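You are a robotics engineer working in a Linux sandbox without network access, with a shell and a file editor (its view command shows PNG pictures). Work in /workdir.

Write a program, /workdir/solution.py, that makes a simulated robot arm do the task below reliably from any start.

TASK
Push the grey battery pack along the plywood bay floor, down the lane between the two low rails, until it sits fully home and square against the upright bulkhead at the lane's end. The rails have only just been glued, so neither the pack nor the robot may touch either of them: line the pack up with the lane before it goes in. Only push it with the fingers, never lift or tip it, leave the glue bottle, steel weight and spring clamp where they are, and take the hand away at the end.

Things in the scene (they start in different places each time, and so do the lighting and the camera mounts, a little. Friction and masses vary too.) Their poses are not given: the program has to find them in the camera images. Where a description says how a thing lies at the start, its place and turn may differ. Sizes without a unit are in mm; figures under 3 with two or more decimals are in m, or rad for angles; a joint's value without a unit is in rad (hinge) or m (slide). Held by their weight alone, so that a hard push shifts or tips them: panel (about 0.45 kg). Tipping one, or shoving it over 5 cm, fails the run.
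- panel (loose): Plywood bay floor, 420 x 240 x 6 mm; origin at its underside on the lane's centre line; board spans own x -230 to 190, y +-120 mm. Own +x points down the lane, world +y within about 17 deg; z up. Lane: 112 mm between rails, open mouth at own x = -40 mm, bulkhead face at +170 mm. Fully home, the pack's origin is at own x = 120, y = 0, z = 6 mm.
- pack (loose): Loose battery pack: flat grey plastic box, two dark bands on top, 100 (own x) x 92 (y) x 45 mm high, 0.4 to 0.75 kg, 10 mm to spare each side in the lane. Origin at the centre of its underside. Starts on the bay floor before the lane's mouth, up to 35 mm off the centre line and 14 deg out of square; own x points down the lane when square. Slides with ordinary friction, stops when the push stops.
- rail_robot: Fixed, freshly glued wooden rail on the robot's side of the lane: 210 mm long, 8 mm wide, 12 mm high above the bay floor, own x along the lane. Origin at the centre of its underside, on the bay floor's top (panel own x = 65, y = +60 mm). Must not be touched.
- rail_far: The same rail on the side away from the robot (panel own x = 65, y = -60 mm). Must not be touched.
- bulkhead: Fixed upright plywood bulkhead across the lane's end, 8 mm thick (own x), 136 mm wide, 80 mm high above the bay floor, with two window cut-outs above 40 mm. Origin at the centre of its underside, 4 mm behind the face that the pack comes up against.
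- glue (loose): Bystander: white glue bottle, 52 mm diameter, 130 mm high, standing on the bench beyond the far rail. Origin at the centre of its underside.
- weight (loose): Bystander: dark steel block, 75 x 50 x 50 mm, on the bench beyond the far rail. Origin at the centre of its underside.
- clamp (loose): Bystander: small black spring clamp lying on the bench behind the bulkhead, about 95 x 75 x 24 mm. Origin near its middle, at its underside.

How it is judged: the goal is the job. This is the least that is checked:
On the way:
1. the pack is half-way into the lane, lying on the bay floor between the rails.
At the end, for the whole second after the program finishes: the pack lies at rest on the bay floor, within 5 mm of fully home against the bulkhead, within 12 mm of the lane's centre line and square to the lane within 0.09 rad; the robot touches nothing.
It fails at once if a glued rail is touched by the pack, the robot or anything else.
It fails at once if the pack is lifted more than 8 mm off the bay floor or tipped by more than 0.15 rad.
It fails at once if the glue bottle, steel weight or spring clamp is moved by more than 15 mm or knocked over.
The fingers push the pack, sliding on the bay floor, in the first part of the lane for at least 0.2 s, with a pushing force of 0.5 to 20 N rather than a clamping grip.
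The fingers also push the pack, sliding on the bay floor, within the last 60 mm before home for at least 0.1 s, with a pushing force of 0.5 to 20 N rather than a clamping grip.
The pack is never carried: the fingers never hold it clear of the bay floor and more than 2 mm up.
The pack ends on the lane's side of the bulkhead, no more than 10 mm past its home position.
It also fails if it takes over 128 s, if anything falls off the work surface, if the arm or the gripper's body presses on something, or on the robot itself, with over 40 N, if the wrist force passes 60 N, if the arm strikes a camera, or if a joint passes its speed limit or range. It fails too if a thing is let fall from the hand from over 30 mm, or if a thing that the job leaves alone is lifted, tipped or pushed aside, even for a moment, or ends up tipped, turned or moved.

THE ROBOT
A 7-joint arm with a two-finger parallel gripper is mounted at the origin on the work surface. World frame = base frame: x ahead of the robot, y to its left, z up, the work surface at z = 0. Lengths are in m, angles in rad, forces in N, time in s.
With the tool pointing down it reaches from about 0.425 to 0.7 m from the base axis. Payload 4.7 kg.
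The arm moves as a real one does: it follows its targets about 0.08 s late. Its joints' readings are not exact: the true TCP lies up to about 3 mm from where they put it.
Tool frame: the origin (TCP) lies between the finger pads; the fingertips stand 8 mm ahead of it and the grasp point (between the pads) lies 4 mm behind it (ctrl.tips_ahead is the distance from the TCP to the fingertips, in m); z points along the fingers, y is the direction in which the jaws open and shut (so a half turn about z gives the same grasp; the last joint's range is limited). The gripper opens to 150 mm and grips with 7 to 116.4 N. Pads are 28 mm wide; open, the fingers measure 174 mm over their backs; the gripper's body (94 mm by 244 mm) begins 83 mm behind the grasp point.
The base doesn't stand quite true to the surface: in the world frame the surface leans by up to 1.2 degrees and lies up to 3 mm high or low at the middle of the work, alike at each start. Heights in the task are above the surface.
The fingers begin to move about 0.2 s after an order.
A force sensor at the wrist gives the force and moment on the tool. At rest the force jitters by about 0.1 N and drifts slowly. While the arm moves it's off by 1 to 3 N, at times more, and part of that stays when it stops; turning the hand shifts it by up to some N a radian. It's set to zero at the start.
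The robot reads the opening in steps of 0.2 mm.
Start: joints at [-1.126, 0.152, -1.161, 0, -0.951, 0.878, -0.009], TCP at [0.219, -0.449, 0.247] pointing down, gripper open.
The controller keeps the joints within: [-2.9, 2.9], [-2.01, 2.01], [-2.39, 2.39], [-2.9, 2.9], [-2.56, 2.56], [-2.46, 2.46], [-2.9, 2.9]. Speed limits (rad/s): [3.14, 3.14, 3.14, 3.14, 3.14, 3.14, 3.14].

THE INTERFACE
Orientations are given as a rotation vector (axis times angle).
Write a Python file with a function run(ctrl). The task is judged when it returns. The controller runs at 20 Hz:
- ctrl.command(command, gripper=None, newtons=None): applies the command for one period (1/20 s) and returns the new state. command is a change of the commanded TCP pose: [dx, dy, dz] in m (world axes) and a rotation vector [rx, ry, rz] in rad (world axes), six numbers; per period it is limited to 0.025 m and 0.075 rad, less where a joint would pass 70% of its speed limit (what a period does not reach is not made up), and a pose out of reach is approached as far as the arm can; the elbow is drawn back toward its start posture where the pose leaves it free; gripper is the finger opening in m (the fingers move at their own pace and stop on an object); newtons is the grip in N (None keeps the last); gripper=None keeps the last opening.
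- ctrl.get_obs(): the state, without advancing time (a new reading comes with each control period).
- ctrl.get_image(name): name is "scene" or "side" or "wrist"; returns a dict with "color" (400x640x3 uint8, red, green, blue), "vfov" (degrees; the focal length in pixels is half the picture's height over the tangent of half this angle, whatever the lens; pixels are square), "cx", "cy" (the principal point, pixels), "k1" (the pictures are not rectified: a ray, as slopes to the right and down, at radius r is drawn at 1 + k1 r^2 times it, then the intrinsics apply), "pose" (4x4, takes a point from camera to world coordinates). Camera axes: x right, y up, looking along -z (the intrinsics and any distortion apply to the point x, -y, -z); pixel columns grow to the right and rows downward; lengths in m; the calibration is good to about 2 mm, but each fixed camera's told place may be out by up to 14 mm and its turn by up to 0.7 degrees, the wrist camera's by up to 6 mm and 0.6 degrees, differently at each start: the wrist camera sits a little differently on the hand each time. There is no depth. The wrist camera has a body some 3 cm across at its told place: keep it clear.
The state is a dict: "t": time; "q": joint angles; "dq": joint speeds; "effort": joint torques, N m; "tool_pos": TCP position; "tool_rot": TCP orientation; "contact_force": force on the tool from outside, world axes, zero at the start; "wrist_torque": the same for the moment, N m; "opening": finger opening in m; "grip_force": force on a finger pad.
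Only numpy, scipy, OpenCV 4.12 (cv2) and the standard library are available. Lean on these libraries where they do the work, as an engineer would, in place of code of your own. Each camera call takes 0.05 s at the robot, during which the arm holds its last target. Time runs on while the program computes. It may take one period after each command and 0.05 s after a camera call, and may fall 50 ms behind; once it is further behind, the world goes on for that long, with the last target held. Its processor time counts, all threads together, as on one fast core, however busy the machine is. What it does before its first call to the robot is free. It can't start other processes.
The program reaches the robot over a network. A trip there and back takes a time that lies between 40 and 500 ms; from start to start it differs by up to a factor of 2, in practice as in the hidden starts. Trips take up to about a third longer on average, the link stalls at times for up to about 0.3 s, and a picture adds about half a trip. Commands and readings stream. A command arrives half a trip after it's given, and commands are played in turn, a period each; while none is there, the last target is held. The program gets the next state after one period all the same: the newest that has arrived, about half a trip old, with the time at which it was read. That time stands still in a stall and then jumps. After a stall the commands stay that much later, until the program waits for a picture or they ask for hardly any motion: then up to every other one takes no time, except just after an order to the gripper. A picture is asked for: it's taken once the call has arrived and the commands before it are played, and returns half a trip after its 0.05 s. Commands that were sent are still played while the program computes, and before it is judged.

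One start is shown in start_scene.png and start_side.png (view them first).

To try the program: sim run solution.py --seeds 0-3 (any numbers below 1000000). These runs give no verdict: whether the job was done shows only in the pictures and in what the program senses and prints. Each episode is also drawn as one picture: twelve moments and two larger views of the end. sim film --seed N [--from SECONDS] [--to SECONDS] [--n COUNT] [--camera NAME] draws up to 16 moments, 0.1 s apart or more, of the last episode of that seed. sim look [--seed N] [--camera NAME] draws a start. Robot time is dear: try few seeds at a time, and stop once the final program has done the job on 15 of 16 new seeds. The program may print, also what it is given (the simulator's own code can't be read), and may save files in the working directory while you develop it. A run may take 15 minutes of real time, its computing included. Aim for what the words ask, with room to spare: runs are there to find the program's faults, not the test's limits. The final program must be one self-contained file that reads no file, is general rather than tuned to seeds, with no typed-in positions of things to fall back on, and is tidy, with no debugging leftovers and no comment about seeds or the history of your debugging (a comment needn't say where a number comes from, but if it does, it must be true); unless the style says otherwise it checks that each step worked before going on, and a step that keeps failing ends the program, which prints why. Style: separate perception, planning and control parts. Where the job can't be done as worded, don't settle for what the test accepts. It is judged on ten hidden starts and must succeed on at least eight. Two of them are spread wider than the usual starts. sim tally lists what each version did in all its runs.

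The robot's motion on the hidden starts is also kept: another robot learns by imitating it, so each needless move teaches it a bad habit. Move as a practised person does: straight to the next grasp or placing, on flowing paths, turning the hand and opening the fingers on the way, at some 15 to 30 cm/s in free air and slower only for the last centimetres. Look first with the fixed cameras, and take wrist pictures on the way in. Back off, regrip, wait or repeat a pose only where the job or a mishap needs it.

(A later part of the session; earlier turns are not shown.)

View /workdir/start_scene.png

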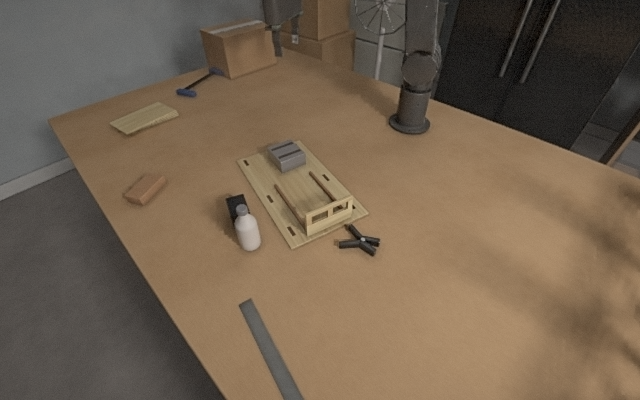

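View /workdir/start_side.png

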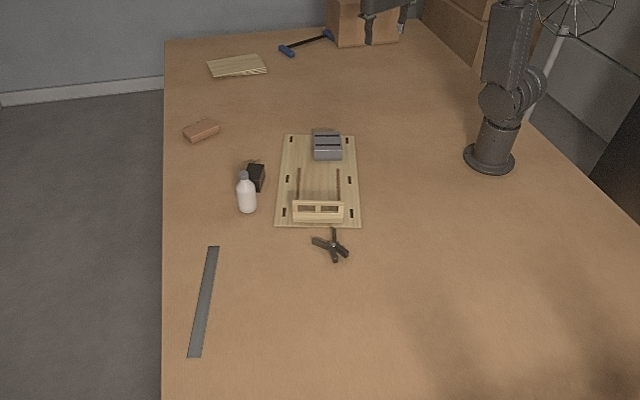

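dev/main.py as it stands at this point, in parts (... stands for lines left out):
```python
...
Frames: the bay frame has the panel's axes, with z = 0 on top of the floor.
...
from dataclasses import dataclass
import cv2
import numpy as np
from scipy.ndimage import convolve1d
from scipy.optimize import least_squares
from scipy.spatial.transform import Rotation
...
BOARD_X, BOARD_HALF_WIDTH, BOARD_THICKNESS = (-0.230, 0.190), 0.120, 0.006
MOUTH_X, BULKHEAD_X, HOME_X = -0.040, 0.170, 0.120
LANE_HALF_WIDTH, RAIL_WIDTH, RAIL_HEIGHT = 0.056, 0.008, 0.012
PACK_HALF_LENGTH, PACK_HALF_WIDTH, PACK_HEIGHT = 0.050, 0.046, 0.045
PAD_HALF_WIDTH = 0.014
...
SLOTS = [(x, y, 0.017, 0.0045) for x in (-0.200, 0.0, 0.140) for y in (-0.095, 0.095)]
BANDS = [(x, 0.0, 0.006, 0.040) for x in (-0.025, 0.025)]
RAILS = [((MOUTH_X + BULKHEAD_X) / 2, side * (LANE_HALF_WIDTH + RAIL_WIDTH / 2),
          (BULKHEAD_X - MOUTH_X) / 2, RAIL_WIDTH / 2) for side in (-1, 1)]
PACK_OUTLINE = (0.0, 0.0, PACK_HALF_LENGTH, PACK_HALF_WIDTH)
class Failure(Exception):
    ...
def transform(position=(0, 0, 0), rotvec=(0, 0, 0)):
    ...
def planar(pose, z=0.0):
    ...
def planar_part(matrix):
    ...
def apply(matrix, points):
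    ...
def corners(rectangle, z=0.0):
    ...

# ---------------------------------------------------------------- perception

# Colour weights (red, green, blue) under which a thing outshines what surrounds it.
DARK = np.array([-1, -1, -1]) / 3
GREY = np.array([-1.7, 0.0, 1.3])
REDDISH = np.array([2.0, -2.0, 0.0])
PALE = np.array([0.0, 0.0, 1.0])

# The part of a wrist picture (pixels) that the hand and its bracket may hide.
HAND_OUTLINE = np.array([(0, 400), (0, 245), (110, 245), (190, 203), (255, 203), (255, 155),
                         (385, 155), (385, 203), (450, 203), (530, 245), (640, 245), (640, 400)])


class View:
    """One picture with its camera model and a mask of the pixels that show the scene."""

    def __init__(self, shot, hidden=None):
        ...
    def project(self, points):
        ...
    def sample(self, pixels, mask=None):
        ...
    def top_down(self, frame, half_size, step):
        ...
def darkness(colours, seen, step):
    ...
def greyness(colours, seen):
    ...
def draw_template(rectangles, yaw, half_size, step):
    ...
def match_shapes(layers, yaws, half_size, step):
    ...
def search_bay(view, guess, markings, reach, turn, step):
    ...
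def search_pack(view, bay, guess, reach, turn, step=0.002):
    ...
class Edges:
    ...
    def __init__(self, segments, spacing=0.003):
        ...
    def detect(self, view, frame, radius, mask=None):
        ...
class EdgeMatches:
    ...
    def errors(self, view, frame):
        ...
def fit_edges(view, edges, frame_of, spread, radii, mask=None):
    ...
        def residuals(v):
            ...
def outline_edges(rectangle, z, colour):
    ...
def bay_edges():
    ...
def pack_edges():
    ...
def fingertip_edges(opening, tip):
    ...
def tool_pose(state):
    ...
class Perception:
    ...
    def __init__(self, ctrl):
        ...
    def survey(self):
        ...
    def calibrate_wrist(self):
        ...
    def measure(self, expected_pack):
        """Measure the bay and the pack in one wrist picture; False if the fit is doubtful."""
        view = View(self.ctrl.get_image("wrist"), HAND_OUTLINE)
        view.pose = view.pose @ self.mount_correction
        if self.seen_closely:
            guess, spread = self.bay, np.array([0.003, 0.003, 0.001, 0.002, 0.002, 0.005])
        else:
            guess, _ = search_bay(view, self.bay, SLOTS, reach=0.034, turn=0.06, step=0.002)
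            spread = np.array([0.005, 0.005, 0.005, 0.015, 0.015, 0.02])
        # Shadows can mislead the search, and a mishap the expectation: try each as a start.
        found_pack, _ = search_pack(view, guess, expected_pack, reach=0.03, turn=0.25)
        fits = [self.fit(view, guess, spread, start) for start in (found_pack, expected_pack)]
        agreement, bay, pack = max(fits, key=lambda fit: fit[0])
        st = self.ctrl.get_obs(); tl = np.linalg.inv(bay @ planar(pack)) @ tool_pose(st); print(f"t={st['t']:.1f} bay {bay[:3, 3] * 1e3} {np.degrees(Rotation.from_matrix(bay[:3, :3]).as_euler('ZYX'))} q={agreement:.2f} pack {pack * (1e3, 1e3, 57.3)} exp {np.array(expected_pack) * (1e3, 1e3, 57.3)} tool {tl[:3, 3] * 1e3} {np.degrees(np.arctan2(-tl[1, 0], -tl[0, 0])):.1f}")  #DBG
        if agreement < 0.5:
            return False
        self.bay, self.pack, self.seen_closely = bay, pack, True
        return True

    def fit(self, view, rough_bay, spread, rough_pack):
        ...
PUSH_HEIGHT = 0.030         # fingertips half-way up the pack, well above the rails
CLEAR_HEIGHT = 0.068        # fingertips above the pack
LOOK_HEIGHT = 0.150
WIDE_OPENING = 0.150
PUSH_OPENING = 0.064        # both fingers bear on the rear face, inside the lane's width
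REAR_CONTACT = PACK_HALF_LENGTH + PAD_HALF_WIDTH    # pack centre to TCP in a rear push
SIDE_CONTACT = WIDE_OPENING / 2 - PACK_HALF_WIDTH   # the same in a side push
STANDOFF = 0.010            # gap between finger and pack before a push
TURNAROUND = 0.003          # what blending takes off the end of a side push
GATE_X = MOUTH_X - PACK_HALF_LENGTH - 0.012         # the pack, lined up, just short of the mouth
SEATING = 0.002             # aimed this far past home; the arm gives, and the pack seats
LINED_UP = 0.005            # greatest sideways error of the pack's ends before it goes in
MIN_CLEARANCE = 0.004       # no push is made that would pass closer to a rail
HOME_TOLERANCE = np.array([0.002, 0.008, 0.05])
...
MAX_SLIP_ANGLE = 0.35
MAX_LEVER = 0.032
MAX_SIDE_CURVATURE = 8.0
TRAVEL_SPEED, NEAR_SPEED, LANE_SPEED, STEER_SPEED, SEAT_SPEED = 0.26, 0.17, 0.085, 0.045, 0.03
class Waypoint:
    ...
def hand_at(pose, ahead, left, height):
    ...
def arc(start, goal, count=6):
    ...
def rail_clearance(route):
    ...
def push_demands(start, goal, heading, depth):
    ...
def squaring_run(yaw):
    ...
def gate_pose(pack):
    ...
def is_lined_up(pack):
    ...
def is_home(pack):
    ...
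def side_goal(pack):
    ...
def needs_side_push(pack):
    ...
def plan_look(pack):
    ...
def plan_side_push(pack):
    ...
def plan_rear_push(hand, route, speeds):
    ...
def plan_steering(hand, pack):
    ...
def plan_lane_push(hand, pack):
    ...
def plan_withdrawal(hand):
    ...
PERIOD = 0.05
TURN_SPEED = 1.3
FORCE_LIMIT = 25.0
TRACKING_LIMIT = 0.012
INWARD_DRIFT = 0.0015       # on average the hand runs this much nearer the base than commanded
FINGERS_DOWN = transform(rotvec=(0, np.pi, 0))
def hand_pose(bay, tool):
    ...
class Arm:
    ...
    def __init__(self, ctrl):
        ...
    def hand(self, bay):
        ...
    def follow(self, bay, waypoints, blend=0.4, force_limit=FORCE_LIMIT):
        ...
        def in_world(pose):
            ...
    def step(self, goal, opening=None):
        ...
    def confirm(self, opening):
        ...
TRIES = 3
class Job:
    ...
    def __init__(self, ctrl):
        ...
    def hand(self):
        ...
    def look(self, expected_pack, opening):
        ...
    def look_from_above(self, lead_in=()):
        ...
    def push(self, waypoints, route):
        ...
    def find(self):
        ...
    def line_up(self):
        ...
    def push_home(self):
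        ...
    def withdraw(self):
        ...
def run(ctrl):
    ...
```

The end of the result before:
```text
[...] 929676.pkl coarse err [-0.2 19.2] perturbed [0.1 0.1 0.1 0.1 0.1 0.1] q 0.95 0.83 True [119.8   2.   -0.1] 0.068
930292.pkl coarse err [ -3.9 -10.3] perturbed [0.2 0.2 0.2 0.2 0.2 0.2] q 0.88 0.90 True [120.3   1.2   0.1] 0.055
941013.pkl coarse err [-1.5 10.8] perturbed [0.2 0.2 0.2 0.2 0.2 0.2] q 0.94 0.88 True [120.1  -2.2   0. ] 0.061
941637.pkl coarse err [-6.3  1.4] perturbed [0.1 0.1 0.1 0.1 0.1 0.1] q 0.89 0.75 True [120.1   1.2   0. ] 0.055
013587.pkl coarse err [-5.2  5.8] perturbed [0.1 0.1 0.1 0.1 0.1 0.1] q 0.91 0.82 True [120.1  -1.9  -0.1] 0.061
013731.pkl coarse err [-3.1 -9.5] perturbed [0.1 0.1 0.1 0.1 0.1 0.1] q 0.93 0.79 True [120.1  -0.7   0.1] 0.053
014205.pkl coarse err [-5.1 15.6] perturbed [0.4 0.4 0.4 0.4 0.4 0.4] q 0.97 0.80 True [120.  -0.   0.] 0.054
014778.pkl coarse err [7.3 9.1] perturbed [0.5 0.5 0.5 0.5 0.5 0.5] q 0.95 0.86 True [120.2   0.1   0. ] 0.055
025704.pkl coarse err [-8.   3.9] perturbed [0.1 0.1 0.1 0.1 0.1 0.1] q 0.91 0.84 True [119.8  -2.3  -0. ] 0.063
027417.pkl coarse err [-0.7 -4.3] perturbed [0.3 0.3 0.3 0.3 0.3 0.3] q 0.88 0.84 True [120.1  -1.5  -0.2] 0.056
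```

```bash
cd /workdir; sed -i 's/SLOTS, reach=0.034/SLOTS, reach=0.04/' dev/main.py; grep -v '#DBG' dev/main.py > solution.py; sed -n '225,330p' solution.py; awk 'length>112' solution.py; sim run solution.py --seeds 100-107
```

```text
            return frame_of(0 * values), 0.0
        scale = 0.2 * radius

        def residuals(v):
            errors = matches.errors(view, frame_of(v * spread))
            softened = np.sign(errors) * scale * np.sqrt(np.log1p((errors / scale) ** 2))
            return np.concatenate([softened, v])

        values = least_squares(residuals, values, method="lm", ftol=1e-3, max_nfev=100).x
    frame = frame_of(values * spread)
    return frame, (np.abs(matches.errors(view, frame)) < 1.0).sum() / matches.expected


def outline_edges(rectangle, z, colour):
    points = corners(rectangle, z)
    return [(points[i], points[(i + 1) % 4], colour) for i in range(4)]


def bay_edges():
    board = (np.mean(BOARD_X), 0.0, np.ptp(BOARD_X) / 2, BOARD_HALF_WIDTH)
    far_side, _, near_side, rear = outline_edges(board, 0.0, PALE)
    segments = [far_side, near_side, rear]
    for slot in SLOTS:
        segments += outline_edges(slot, 0.0, DARK) * 2
    segments.append(outline_edges(RAILS[0], RAIL_HEIGHT, REDDISH)[0])
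    segments.append(outline_edges(RAILS[1], RAIL_HEIGHT, REDDISH)[2])
    return Edges(segments, spacing=0.004)


def pack_edges():
    rounding = 0.0006
    silhouette = (0.0, 0.0, PACK_HALF_LENGTH - rounding, PACK_HALF_WIDTH - rounding)
    segments = outline_edges(silhouette, PACK_HEIGHT - rounding, GREY)
    for band in BANDS:
        segments += outline_edges(band, PACK_HEIGHT, DARK) * 2
    return Edges(segments)


def fingertip_edges(opening, tip):
    """The end of each pad and of the finger behind it, in the tool frame."""
    x, inner, outer = PAD_HALF_WIDTH, opening / 2 + 0.001, opening / 2 + 0.011
    return Edges([((x, inner, tip), (-x, inner, tip), GREY),
                  ((-x, -inner, tip), (x, -inner, tip), GREY),
                  ((-x, inner + 0.001, tip), (-x, outer, tip), DARK),
                  ((-x, -outer, tip), (-x, -inner - 0.001, tip), DARK)], spacing=0.001)


def tool_pose(state):
    return transform(state["tool_pos"], state["tool_rot"])


class Perception:
    """Keeps the bay's frame (in the world) and the pack's planar pose up to date."""

    def __init__(self, ctrl):
        self.ctrl = ctrl
        self.bay_edges, self.pack_edges = bay_edges(), pack_edges()
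        self.bay = self.pack = None
        self.mount_correction = np.eye(4)
        self.seen_closely = False

    def survey(self):
        """Find the bay and the pack roughly, anywhere in reach, with the fixed cameras."""
        workspace = planar((0.56, 0.0, np.pi / 2), BOARD_THICKNESS)
        sightings = []
        for name in ("side", "scene"):
            view = View(self.ctrl.get_image(name))
            bay, _ = search_bay(view, workspace, SLOTS + RAILS, reach=0.30, turn=0.55, step=0.004)
            bay, bay_score = search_bay(view, bay, SLOTS + RAILS, reach=0.012, turn=0.05, step=0.002)
            forecourt = ((BOARD_X[0] + MOUTH_X) / 2, 0.0, 0.0)
            pack, pack_score = search_pack(view, bay, forecourt, reach=0.08, turn=0.45)
            if bay_score > 0.25 and pack_score > 0.4:
                sightings.append((bay_score + pack_score, planar_part(bay), pack))
        if not sightings:
            return False
        best_bay = max(sightings, key=lambda s: s[0])[1]
        agreeing = [s[1:] for s in sightings if np.linalg.norm(s[1][:2] - best_bay[:2]) < 0.05]
        bay, self.pack = np.mean(agreeing, axis=0)
        self.bay = planar(bay, BOARD_THICKNESS)
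        return True

    def calibrate_wrist(self):
        """Correct the wrist camera's told mounting by where it sees the open fingertips."""
        view = View(self.ctrl.get_image("wrist"))
        state = self.ctrl.get_obs()
        tool = tool_pose(state)
        seen_tool, agreement = fit_edges(
            view, fingertip_edges(state["opening"], self.ctrl.tips_ahead),
            lambda v: tool @ transform(v[:3], (0, 0, v[3])),
            spread=np.array([0.005, 0.005, 0.002, 0.004]), radii=(12, 5, 2))
        if agreement > 0.65:
            self.mount_correction = np.linalg.inv(view.pose) @ tool @ np.linalg.inv(seen_tool) @ view.pose
        else:
            print("Fingertips not seen clearly; using the wrist camera's told mounting.")

    def measure(self, expected_pack):
        """Measure the bay and the pack in one wrist picture; False if the fit is doubtful."""
        view = View(self.ctrl.get_image("wrist"), HAND_OUTLINE)
        view.pose = view.pose @ self.mount_correction
        if self.seen_closely:
            guess, spread = self.bay, np.array([0.003, 0.003, 0.001, 0.002, 0.002, 0.005])
        else:
            guess, _ = search_bay(view, self.bay, SLOTS, reach=0.04, turn=0.06, step=0.002)
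            spread = np.array([0.005, 0.005, 0.005, 0.015, 0.015, 0.02])
        # Shadows can mislead the search, and a mishap the expectation: try each as a start.
        found_pack, _ = search_pack(view, guess, expected_pack, reach=0.03, turn=0.25)
seed 100: ran (16.96 s, 0.07 s of it while the program computed)
  peaks (forces smoothed over 0.04 s; joint_speed as a share of its limit): {'wrist_N': 9.88, 'joint_speed': 0.34}
  printed:
    Pack home: -0.2 mm from the bulkhead, -0.8 mm off centre, -0.001 rad out of square.
seed 101: ran (18.35 s, 0.07 s of it while the program computed)
  peaks (forces smoothed over 0.04 s; joint_speed as a share of its limit): {'wrist_N': 6.26, 'joint_speed': 0.31}
  printed:
    Pack home: -0.0 mm from the bulkhead, 1.5 mm off centre, -0.000 rad out of square.
seed 102: ran (14.53 s, 0.07 s of it while the program computed)
  peaks (forces smoothed over 0.04 s; joint_speed as a share of its limit): {'wrist_N': 4.14, 'joint_speed': 0.33}
  printed:
    Pack home: 1.0 mm from the bulkhead, 1.1 mm off centre, 0.001 rad out of square.
seed 103: ran (18.81 s, 0.07 s of it while the program computed)
  peaks (forces smoothed over 0.04 s; joint_speed as a share of its limit): {'wrist_N': 4.46, 'joint_speed': 0.34}
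  printed:
    Fingertips not seen clearly; using the wrist camera's told mounting.
    Pack home: 0.2 mm from the bulkhead, -2.3 mm off centre, -0.004 rad out of square.
seed 104: ran (18.69 s, 0.07 s of it while the program computed)
  peaks (forces smoothed over 0.04 s; joint_speed as a share of its limit): {'wrist_N': 4.8, 'joint_speed': 0.32}
  printed:
    Pack home: -0.2 mm from the bulkhead, -0.5 mm off centre, -0.001 rad out of square.
seed 105: ran (17.91 s, 0.06 s of it while the program computed)
  peaks (forces smoothed over 0.04 s; joint_speed as a share of its limit): {'wrist_N': 8.78, 'joint_speed': 0.31}
  printed:
    Pack home: 0.0 mm from the bulkhead, 1.5 mm off centre, 0.001 rad out of square.
seed 106: ran (18.02 s, 0.07 s of it while the program computed)
  peaks (forces smoothed over 0.04 s; joint_speed as a share of its limit): {'wrist_N': 10.25, 'joint_speed': 0.33}
  printed:
    Fingertips not seen clearly; using the wrist camera's told mounting.
    Pack home: 0.1 mm from the bulkhead, -2.4 mm off centre, 0.002 rad out of square.
seed 107: ran (18.6 s, 0.07 s of it while the program computed)
  peaks (forces smoothed over 0.04 s; joint_speed as a share of its limit): {'wrist_N': 11.34, 'joint_speed': 0.34}
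  printed:
    Pack home: 0.0 mm from the bulkhead, -1.0 mm off centre, 0.003 rad out of square.
seed 100 drawn, picture: /workdir/pics/film_32_100.png
seed 101 drawn, picture: /workdir/pics/film_32_101.png
seed 102 drawn, picture: /workdir/pics/film_32_102.png
seed 103 drawn, picture: /workdir/pics/film_32_103.png
seed 104 drawn, picture: /workdir/pics/film_32_104.png
seed 105 drawn, picture: /workdir/pics/film_32_105.png
seed 106 drawn, picture: /workdir/pics/film_32_106.png
seed 107 drawn, picture: /workdir/pics/film_32_107.png
8 run
```

```bash
cd /workdir; sim tally | tail -4; for s in 103 106 $(seq 200 221); do f=$(sim look --seed $s --camera wrist | awk '{print $2}'); mv $f dev/look_wrist_$s.png; done; cd dev; cat > t3.py <<'E'
from main import *
import pickle,glob
np.set_printoptions(precision=1,suppress=True,linewidth=150)
d=pickle.load(open(glob.glob('p_*')[0],'rb'))
o=d['obs'];T=tool_pose(o);FE=fingertip_edges(.15,.008);out=[]
for s in [103,106]+list(range(200,222))+list(range(16)):
    im=dict(d['wrist']); im['color']=cv2.imread(f'look_wrist_{s}.png')[...,::-1]; v=View(im)
    f,q=fit_edges(v,FE,lambda x:T@transform(x[:3],(0,0,x[3])),np.array([0.005, 0.005, 0.002, 0.004]),(12,5,2)); print(s,(np.linalg.inv(T)@f)[:3,3]*1e3,round(q,2),end=' | ')
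    img=cv2.resize(im['color'],None,fx=4,fy=4,interpolation=cv2.INTER_CUBIC)
    for u in v.project(apply(f,FE.points)): cv2.circle(img,tuple(int(k) for k in u*4+2),1,(255,0,0),-1)
    out.append(np.hstack([img[810:1030,760:950],img[810:1030,1610:1800]]))
cv2.imwrite('z2.png',np.vstack([np.hstack(out[i:i+5]) for i in range(0,40,5)])[...,::-1])
E
python3 t3.py; python3 - <<'E'
import pickle,glob,numpy as np
print()
for f in sorted(glob.glob('logs/*')):
    log,pics=pickle.load(open(f,'rb')); F=np.array([np.linalg.norm(o['contact_force']) for c,k,o in log]); i=F.argmax()
    print(f[-10:],F[i].round(1),log[i][2]['contact_force'].round(1),i,[p[3] for p in pics][3:],round(log[i][2]['grip_force'],1))
E
```

View /workdir/dev/z2.png

View /workdir/pics/film_32_107.png

```text
version 6, dev/dbgf.py: 3 runs, on seeds 7-9; peak wrist force 12 N, highest fall 0 mm, largest shift of a thing to be left alone 0 mm
version 7, dev/dbg.py: 2 runs, on seeds 5-6; peak wrist force 5 N, highest fall 0 mm, largest shift of a thing to be left alone 0 mm
version 8, dev/dbg.py: 6 runs, on seeds 10-15; peak wrist force 10 N, highest fall 0 mm, largest shift of a thing to be left alone 0 mm
version 9, solution.py as it stands: 8 runs, on seeds 100-107; peak wrist force 11 N, highest fall 0 mm, largest shift of a thing to be left alone 0 mm
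103 [ 2.4 -2.8 -0.3] 0.62 | 106 [-0.1 -1.2 -0.1] 0.58 | 200 [-0.8  1.6  2. ] 0.79 | 201 [0.3 0.9 1.5] 0.85 | 202 [3.9 2.7 0.5] 0.86 | 203 [ 0.4 -0.3  4.2] 0.79 | 204 [0.9 1.5 1.9] 0.67 | 205 [-4.4  2.6 -2.4] 0.78 | 206 [-2.4 -0.2  2.3] 0.75 | 207 [-5.   3.4 -0.4] 0.96 | 208 [-2.6 -2.6 -4.3] 0.9 | 209 [-0.1  1.  -2.5] 0.97 | 210 [ 3.6 -3.8  1.8] 0.92 | 211 [-2.6  1.2 -1.6] 0.88 | 212 [ 6.4  2.7 -1.1] 0.97 | 213 [ 0.7 -0.6 -1.8] 0.78 | 214 [-1.7 -2.1  1. ] 0.99 | 215 [-1.   0.1  1.4] 0.96 | 216 [-3.  -3.3  4.2] 0.9 | 217 [ 1.5 -2.   0.7] 0.83 | 218 [-0.9 -3.5  1.8] 1.0 | 219 [-0.5 -1.3 -2.2] 0.94 | 220 [-1.7  4.2  1.2] 0.74 | 221 [-2.6  0.9 -1.5] 0.86 | 0 [ 3.  -0.8 -3.2] 0.97 | 1 [ 2.   4.6 -2.4] 0.96 | 2 [ 4.1 -1.1 -0.1] 0.86 | 3 [-0.1 -0.1 -3. ] 0.79 | 4 [-1.1 -0.2  4.5] 0.88 | 5 [-4.1 -2.2  3.3] 0.86 | 6 [ 0.9 -2.3 -3.4] 0.78 | 7 [ 0.7  1.1 -1.4] 0.92 | 8 [ 1.5  1.5 -1.4] 0.78 | 9 [-0.3 -3.2 -1.2] 0.79 | 10 [3.1 4.3 1.9] 0.78 | 11 [ 4.4 -2.2  0.6] 0.86 | 12 [-1.7  0.6 -3.6] 0.94 | 13 [ 0.1 -4.2 -1.8] 0.83 | 14 [ 2.6 -1.5 -0.6] 0.74 | 15 [-0.5  5.9 -4.9] 0.92 | 
683067.pkl 6.5 [ 1.1 -5.   4. ] 103 [64, 116, 166, 197] 2.2
685517.pkl 6.6 [-2.6 -5.6  2.4] 242 [57, 125, 152, 203, 233] 2.2
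814716.pkl 7.7 [ 0.4 -7.   3.2] 176 [57, 107, 172] 3.3
816816.pkl 6.6 [3.4 5.7 0.5] 105 [53, 114, 143, 207] 0.0
817303.pkl 6.0 [-3.3 -4.9  1.1] 210 [56, 109, 138, 203] 2.7
817851.pkl 6.5 [ 0.1 -5.4  3.5] 174 [53, 115, 150, 214] 1.6
824880.pkl 7.2 [-0.9 -7.1 -0.6] 161 [56, 108, 183] 1.6
826852.pkl 8.6 [1.4 8.5 0. ] 94 [59, 127, 205] 0.0
858649.pkl 6.4 [-2.  -5.8 -1.8] 113 [56, 99, 164] 1.3
858828.pkl 7.8 [-0.7 -5.7  5.3] 137 [53, 97, 162] 2.3
859087.pkl 9.0 [-1.4 -8.8 -0.7] 117 [53, 103, 167] 1.9
928720.pkl 12.4 [ -5.8 -10.9  -1.1] 140 [59, 142, 174, 254, 337] 0.0
929676.pkl 10.8 [ 9.3  5.5 -0.8] 23 [61, 137, 169, 239, 320] 0.0
930292.pkl 5.9 [1.7 5.7 0.1] 253 [64, 151, 183, 262, 345] 0.0
941013.pkl 7.2 [-1.3 -7.1  0.8] 117 [53, 103, 175] 1.9
941637.pkl 5.7 [-1.4 -5.4 -1. ] 200 [56, 108, 191] 2.0
013587.pkl 7.6 [-0.6 -4.7  6. ] 165 [53, 119, 151, 223] 2.1
013731.pkl 6.6 [0.2 6.6 0.9] 114 [58, 118, 148, 220] 0.0
014205.pkl 7.7 [ 2.2  7.3 -1.5] 108 [51, 114, 148, 220] 0.0
014778.pkl 6.8 [-0.9  6.7  0.2] 192 [53, 117, 151, 223] 0.0
025704.pkl 4.9 [-0.1  1.   4.8] 82 [64, 108, 180] 0.0
027417.pkl 10.1 [-2.6 -8.3  5.1] 235 [58, 122, 152, 224, 224, 224] 3.9
```

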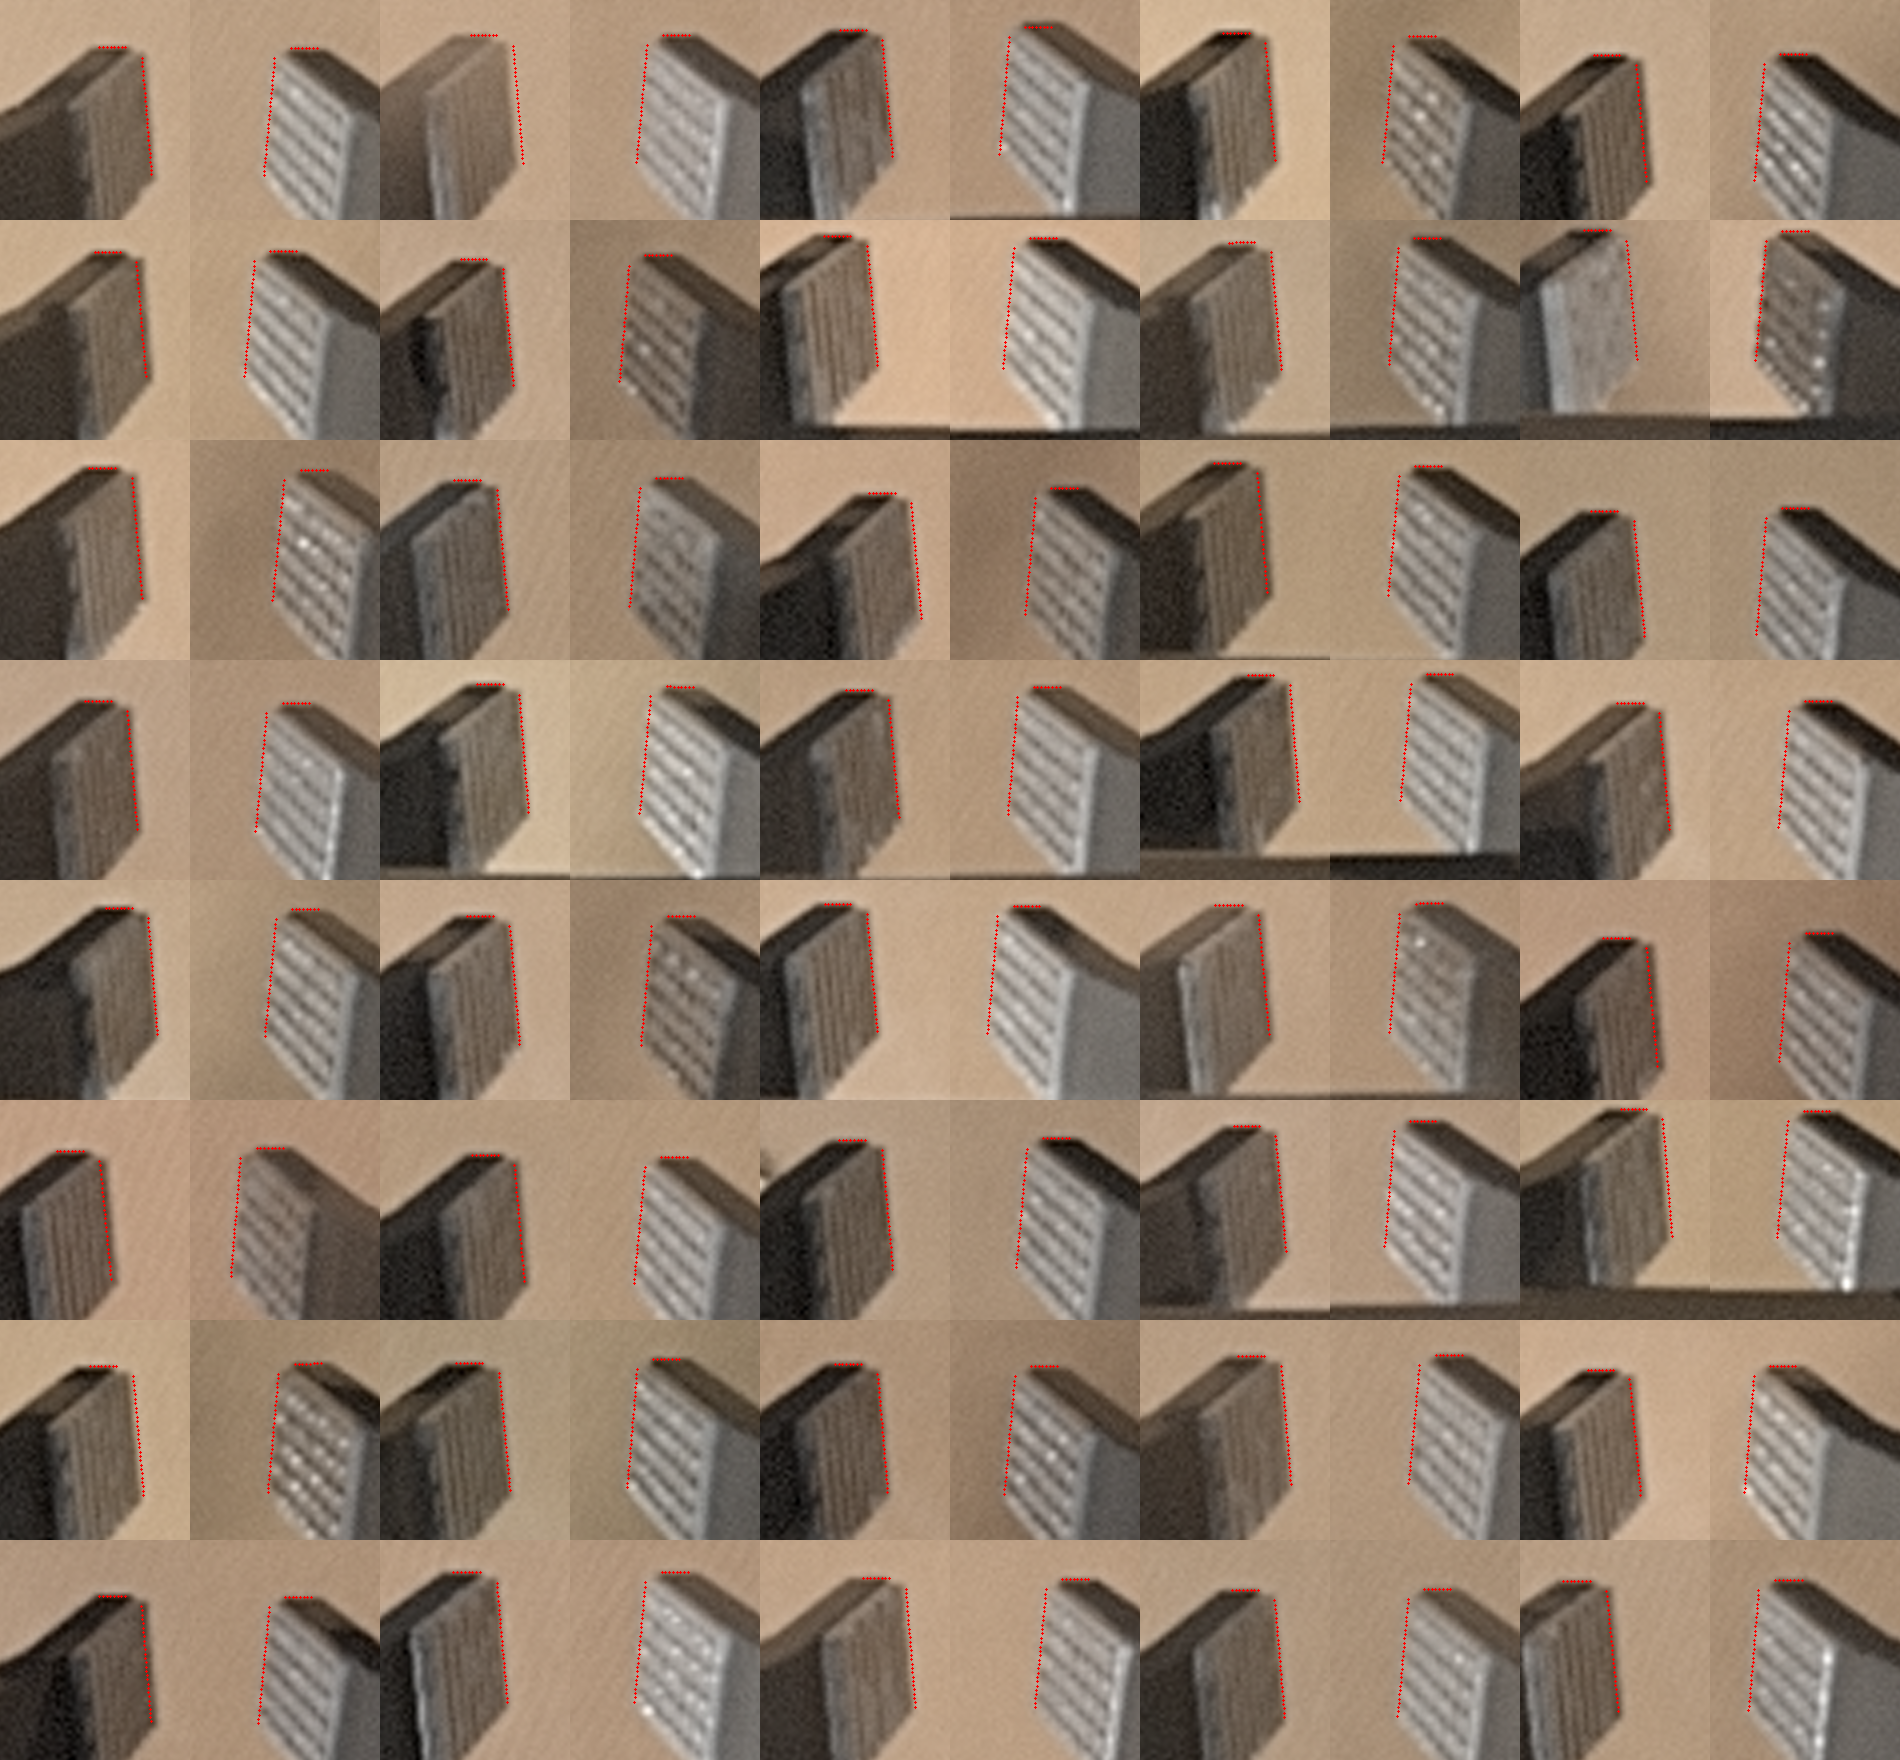

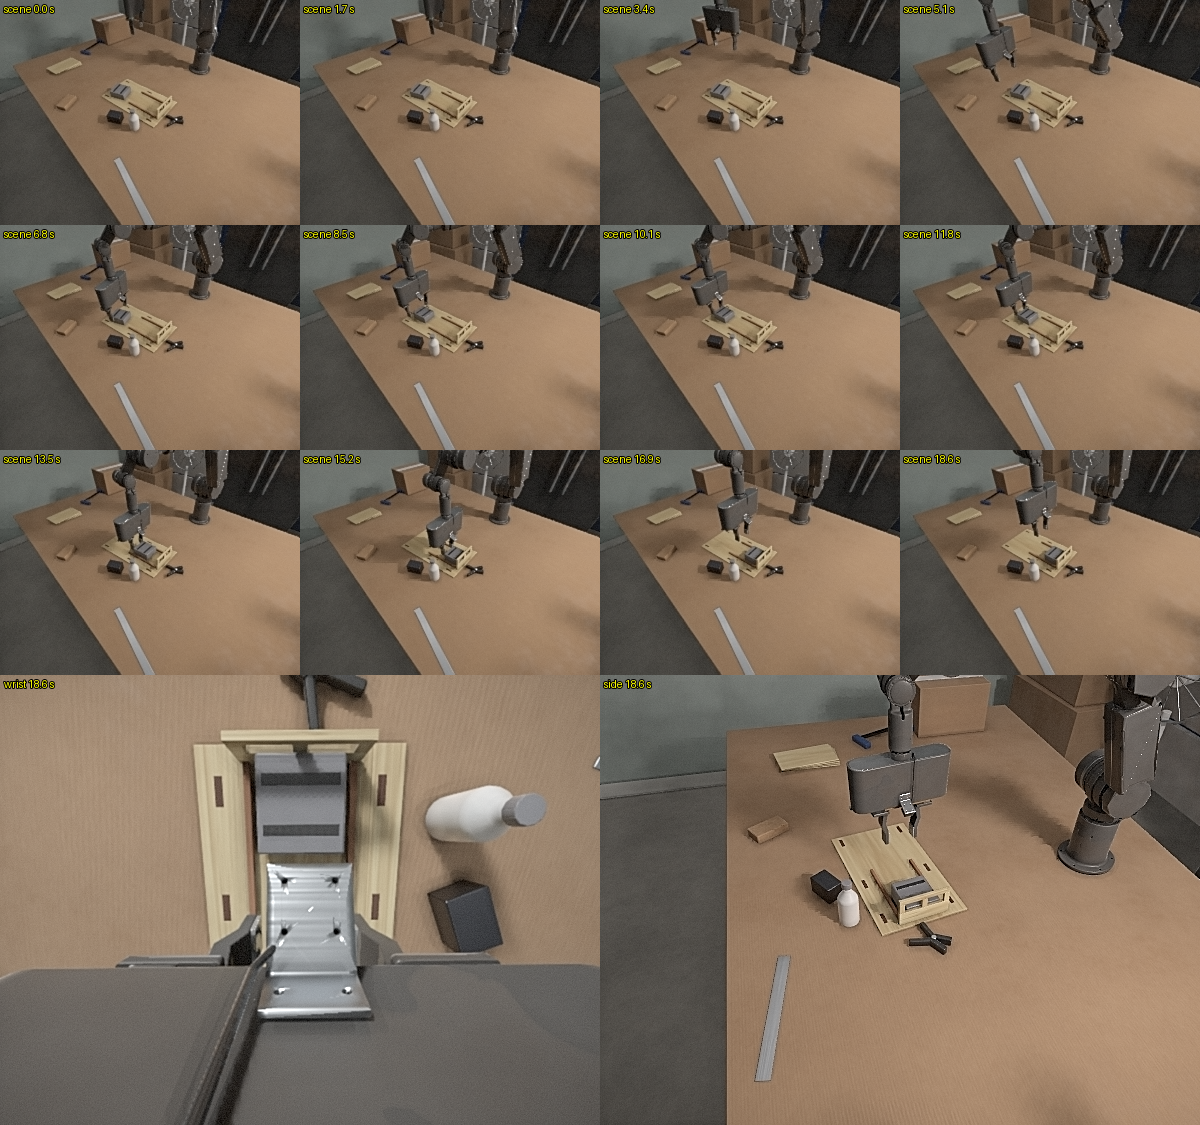

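```bash
cd /workdir; python3 - <<'E'
s=open('dev/main.py').read()
def rep(a,b):
    global s
    assert s.count(a)==1,a
    s=s.replace(a,b)
rep("agreement > 0.65","agreement >= MIN_AGREEMENT")
rep("agreement < 0.5:","agreement < MIN_AGREEMENT:")
rep("PALE = np.array([0.0, 0.0, 1.0])\n","PALE = np.array([0.0, 0.0, 1.0])\n\nMIN_AGREEMENT = 0.5         # share of a model's visible edge points that a fit must explain\n")
rep("def bay_edges():\n",'def bay_edges():\n    """The board\'s outline, the rails\' outer edges and the slots, which are crisp and count twice."""\n')
rep("def pack_edges():\n",'def pack_edges():\n    """The outline of the pack\'s rounded top, and the bands, which are crisp and count twice."""\n')
open('dev/main.py','w').write(s)
E
grep -v '#DBG' dev/main.py > solution.py; sim run solution.py --seeds 300-307 | grep -v drawn; sim run solution.py --seeds 308-315 | grep -v drawn; sim tally | tail -1; python3 -c "
import cv2,glob,numpy as np
im=[cv2.imread(glob.glob(f'pics/film_*_{s}.png')[0]) for s in range(300,316)]
im=[np.hstack([i[675:1000,150:450],i[760:1085,790:990]]) for i in im]
cv2.imwrite('dev/z.png',np.vstack([np.hstack(im[i:i+4]) for i in range(0,16,4)]))"
```

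View /workdir/dev/z.png

```text
seed 300: ran (17.97 s, 0.06 s of it while the program computed)
  peaks (forces smoothed over 0.04 s; joint_speed as a share of its limit): {'wrist_N': 5.58, 'joint_speed': 0.31}
  printed:
    Pack home: -0.2 mm from the bulkhead, -0.7 mm off centre, 0.002 rad out of square.
seed 301: ran (17.27 s, 0.08 s of it while the program computed)
  peaks (forces smoothed over 0.04 s; joint_speed as a share of its limit): {'wrist_N': 5.48, 'joint_speed': 0.3}
  printed:
    Pack home: -0.2 mm from the bulkhead, -1.0 mm off centre, -0.001 rad out of square.
seed 302: ran (18.3 s, 0.07 s of it while the program computed)
  peaks (forces smoothed over 0.04 s; joint_speed as a share of its limit): {'wrist_N': 4.29, 'joint_speed': 0.32}
  printed:
    Pack home: -0.1 mm from the bulkhead, -1.6 mm off centre, -0.002 rad out of square.
seed 303: ran (17.48 s, 0.07 s of it while the program computed)
  peaks (forces smoothed over 0.04 s; joint_speed as a share of its limit): {'wrist_N': 5.19, 'joint_speed': 0.32}
  printed:
    Pack home: -0.0 mm from the bulkhead, 0.4 mm off centre, 0.000 rad out of square.
seed 304: ran (17.35 s, 0.07 s of it while the program computed)
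  peaks (forces smoothed over 0.04 s; joint_speed as a share of its limit): {'wrist_N': 6.44, 'joint_speed': 0.29}
  printed:
    Pack home: -0.1 mm from the bulkhead, -0.5 mm off centre, 0.001 rad out of square.
seed 305: ran (15.17 s, 0.05 s of it while the program computed)
  peaks (forces smoothed over 0.04 s; joint_speed as a share of its limit): {'wrist_N': 3.84, 'joint_speed': 0.3}
  printed:
    Pack home: 0.3 mm from the bulkhead, -1.7 mm off centre, -0.000 rad out of square.
seed 306: ran (16.78 s, 0.06 s of it while the program computed)
  peaks (forces smoothed over 0.04 s; joint_speed as a share of its limit): {'wrist_N': 7.98, 'joint_speed': 0.31}
  printed:
    Pack home: 0.1 mm from the bulkhead, -1.1 mm off centre, 0.001 rad out of square.
seed 307: ran (18.02 s, 0.07 s of it while the program computed)
  peaks (forces smoothed over 0.04 s; joint_speed as a share of its limit): {'wrist_N': 9.52, 'joint_speed': 0.32}
  printed:
    Pack home: 0.1 mm from the bulkhead, 1.6 mm off centre, 0.004 rad out of square.
8 run
seed 308: ran (18.8 s, 0.07 s of it while the program computed)
  peaks (forces smoothed over 0.04 s; joint_speed as a share of its limit): {'wrist_N': 4.46, 'joint_speed': 0.29}
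  printed:
    Pack home: -0.2 mm from the bulkhead, -1.2 mm off centre, -0.000 rad out of square.
seed 309: ran (15.37 s, 0.07 s of it while the program computed)
  peaks (forces smoothed over 0.04 s; joint_speed as a share of its limit): {'wrist_N': 5.13, 'joint_speed': 0.32}
  printed:
    Pack home: -0.1 mm from the bulkhead, -0.9 mm off centre, -0.006 rad out of square.
seed 310: ran (17.77 s, 0.07 s of it while the program computed)
  peaks (forces smoothed over 0.04 s; joint_speed as a share of its limit): {'wrist_N': 13.03, 'joint_speed': 0.32}
  printed:
    Pack home: -0.2 mm from the bulkhead, 0.3 mm off centre, -0.000 rad out of square.
seed 311: ran (14.84 s, 0.06 s of it while the program computed)
  peaks (forces smoothed over 0.04 s; joint_speed as a share of its limit): {'wrist_N': 4.32, 'joint_speed': 0.29}
  printed:
    Pack home: 0.0 mm from the bulkhead, -0.0 mm off centre, -0.003 rad out of square.
seed 312: ran (17.17 s, 0.05 s of it while the program computed)
  peaks (forces smoothed over 0.04 s; joint_speed as a share of its limit): {'wrist_N': 5.55, 'joint_speed': 0.33}
  printed:
    Pack home: -0.2 mm from the bulkhead, -0.0 mm off centre, 0.001 rad out of square.
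seed 313: ran (14.68 s, 0.06 s of it while the program computed)
  peaks (forces smoothed over 0.04 s; joint_speed as a share of its limit): {'wrist_N': 8.44, 'joint_speed': 0.31}
  printed:
    Pack home: 0.2 mm from the bulkhead, 1.3 mm off centre, 0.004 rad out of square.
seed 314: ran (17.49 s)
  peaks (forces smoothed over 0.04 s; joint_speed as a share of its limit): {'wrist_N': 4.85, 'joint_speed': 0.29}
  printed:
    Pack home: -0.1 mm from the bulkhead, 1.5 mm off centre, -0.002 rad out of square.
seed 315: ran (18.31 s, 0.06 s of it while the program computed)
  peaks (forces smoothed over 0.04 s; joint_speed as a share of its limit): {'wrist_N': 5.46, 'joint_speed': 0.31}
  printed:
    Pack home: -0.1 mm from the bulkhead, -0.2 mm off centre, -0.001 rad out of square.
8 run
version 10, solution.py as it stands: 16 runs, on seeds 300-315; peak wrist force 13 N, highest fall 0 mm, largest shift of a thing to be left alone 0 mm
```

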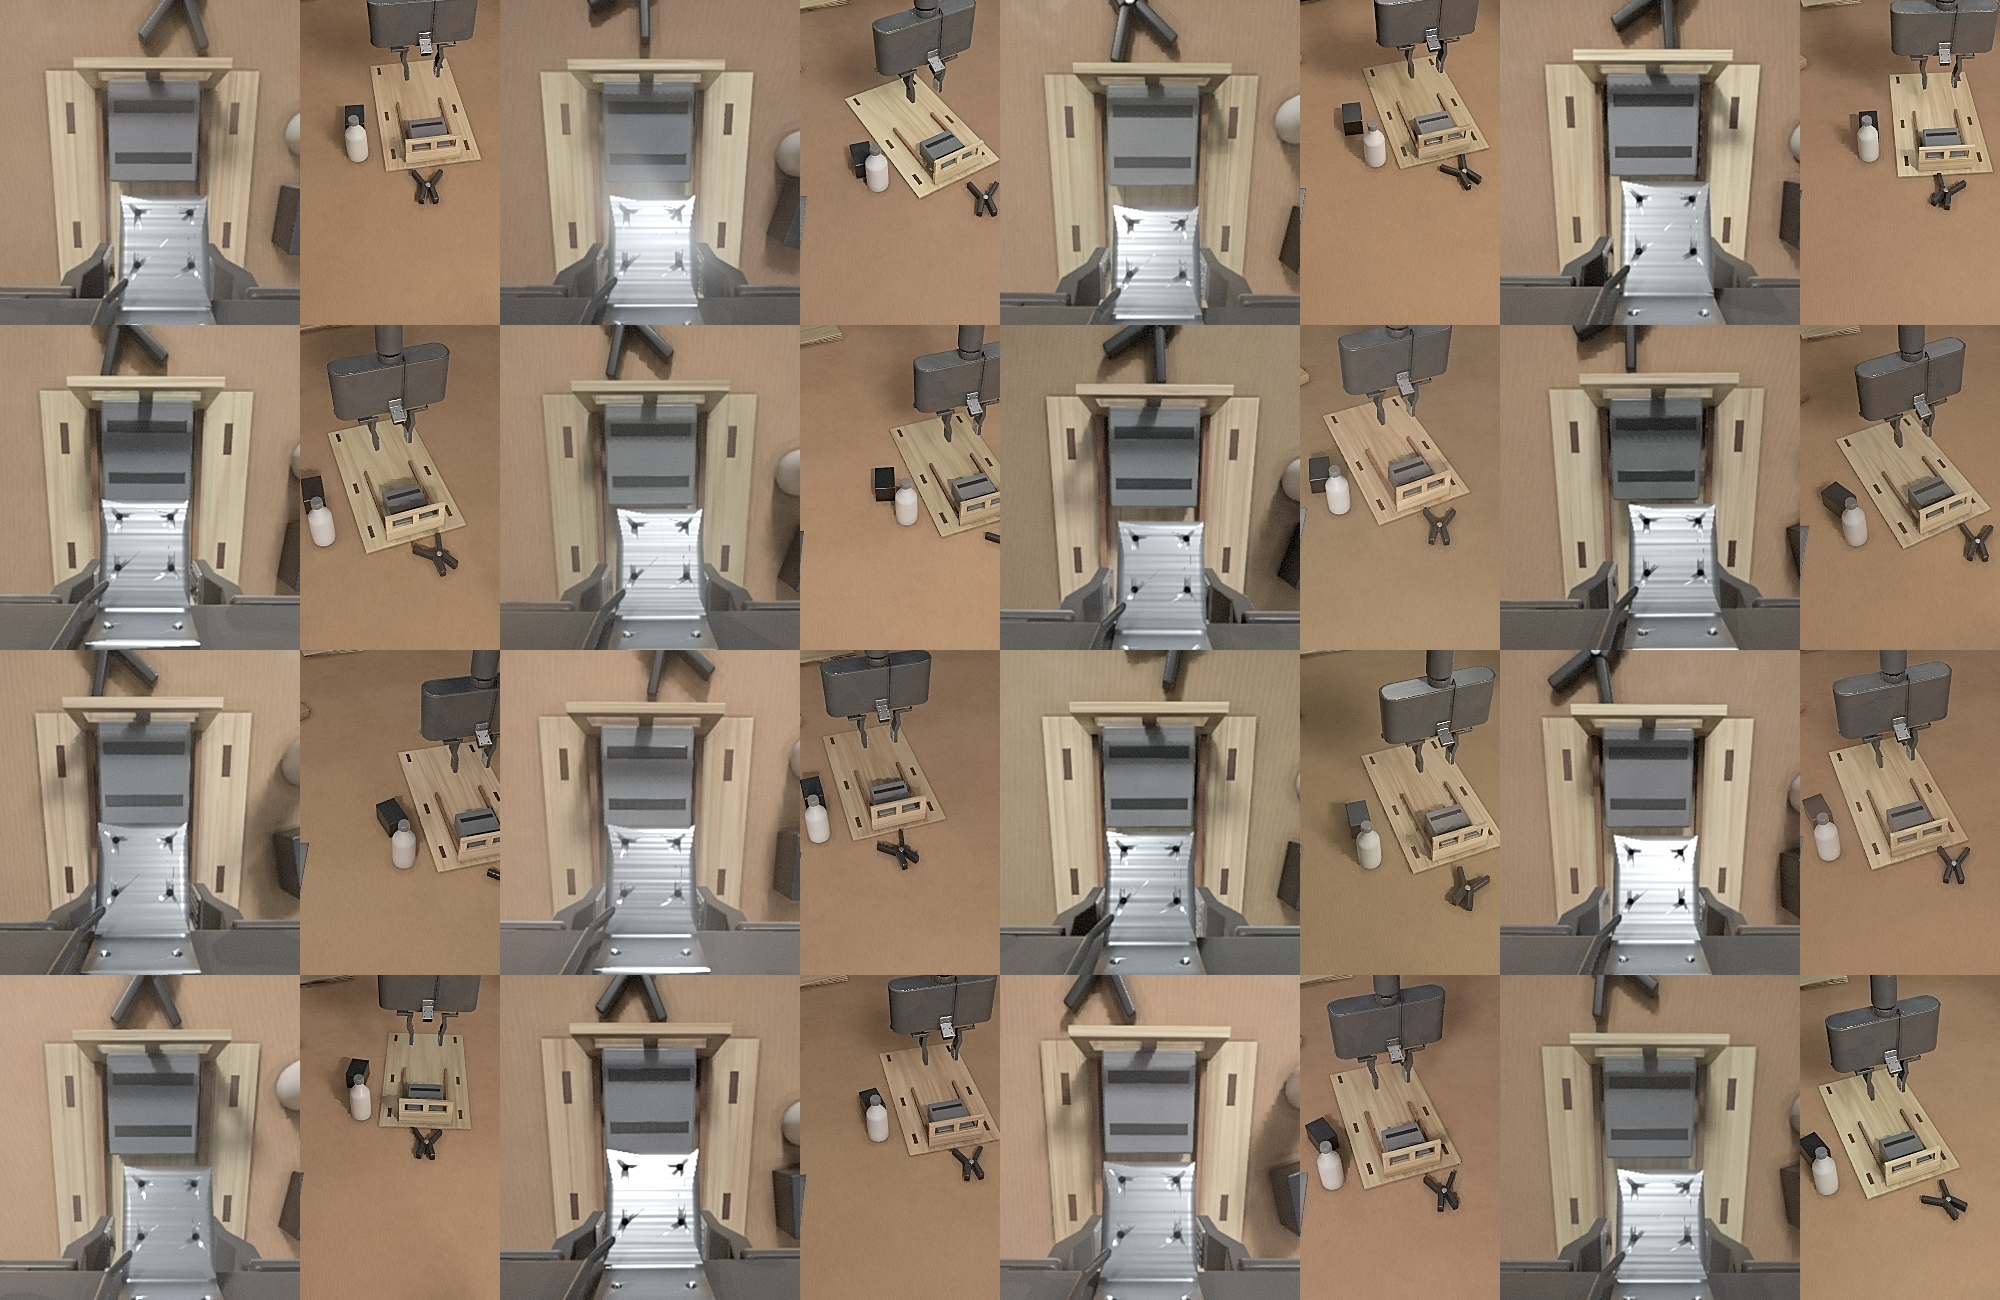

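```bash
cd /workdir; grep -n -i -E "DBG|seed|open\(|pickle|print" solution.py; wc -l solution.py; sim tally
```

```text
322:            print("Fingertips not seen clearly; using the wrist camera's told mounting.")
662:        print(f"Pack home: {1000 * (HOME_X - x):.1f} mm from the bulkhead, "
665:        print(f"Stopped: {failure}.")
666 solution.py
version 1, dev/probe.py: 1 runs, on seeds 0; peak wrist force 0 N, highest fall 0 mm, largest shift of a thing to be left alone 0 mm
version 2, dev/probe2.py: 1 runs, on seeds 0; peak wrist force 4 N, highest fall 0 mm, largest shift of a thing to be left alone 0 mm
version 3, dev/dbg.py: 2 runs, on seeds 0-1; peak wrist force 8 N, highest fall 0 mm, largest shift of a thing to be left alone 0 mm
version 4, dev/dbg.py: 6 runs, on seeds 2-7; peak wrist force 7 N, highest fall 0 mm, largest shift of a thing to be left alone 0 mm
version 5, dev/dbg.py: 3 runs, on seeds 4-6; peak wrist force 7 N, highest fall 0 mm, largest shift of a thing to be left alone 0 mm
version 6, dev/dbgf.py: 3 runs, on seeds 7-9; peak wrist force 12 N, highest fall 0 mm, largest shift of a thing to be left alone 0 mm
version 7, dev/dbg.py: 2 runs, on seeds 5-6; peak wrist force 5 N, highest fall 0 mm, largest shift of a thing to be left alone 0 mm
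version 8, dev/dbg.py: 6 runs, on seeds 10-15; peak wrist force 10 N, highest fall 0 mm, largest shift of a thing to be left alone 0 mm
version 9, solution.py: 8 runs, on seeds 100-107; peak wrist force 11 N, highest fall 0 mm, largest shift of a thing to be left alone 0 mm
version 10, solution.py as it stands: 16 runs, on seeds 300-315; peak wrist force 13 N, highest fall 0 mm, largest shift of a thing to be left alone 0 mm
```

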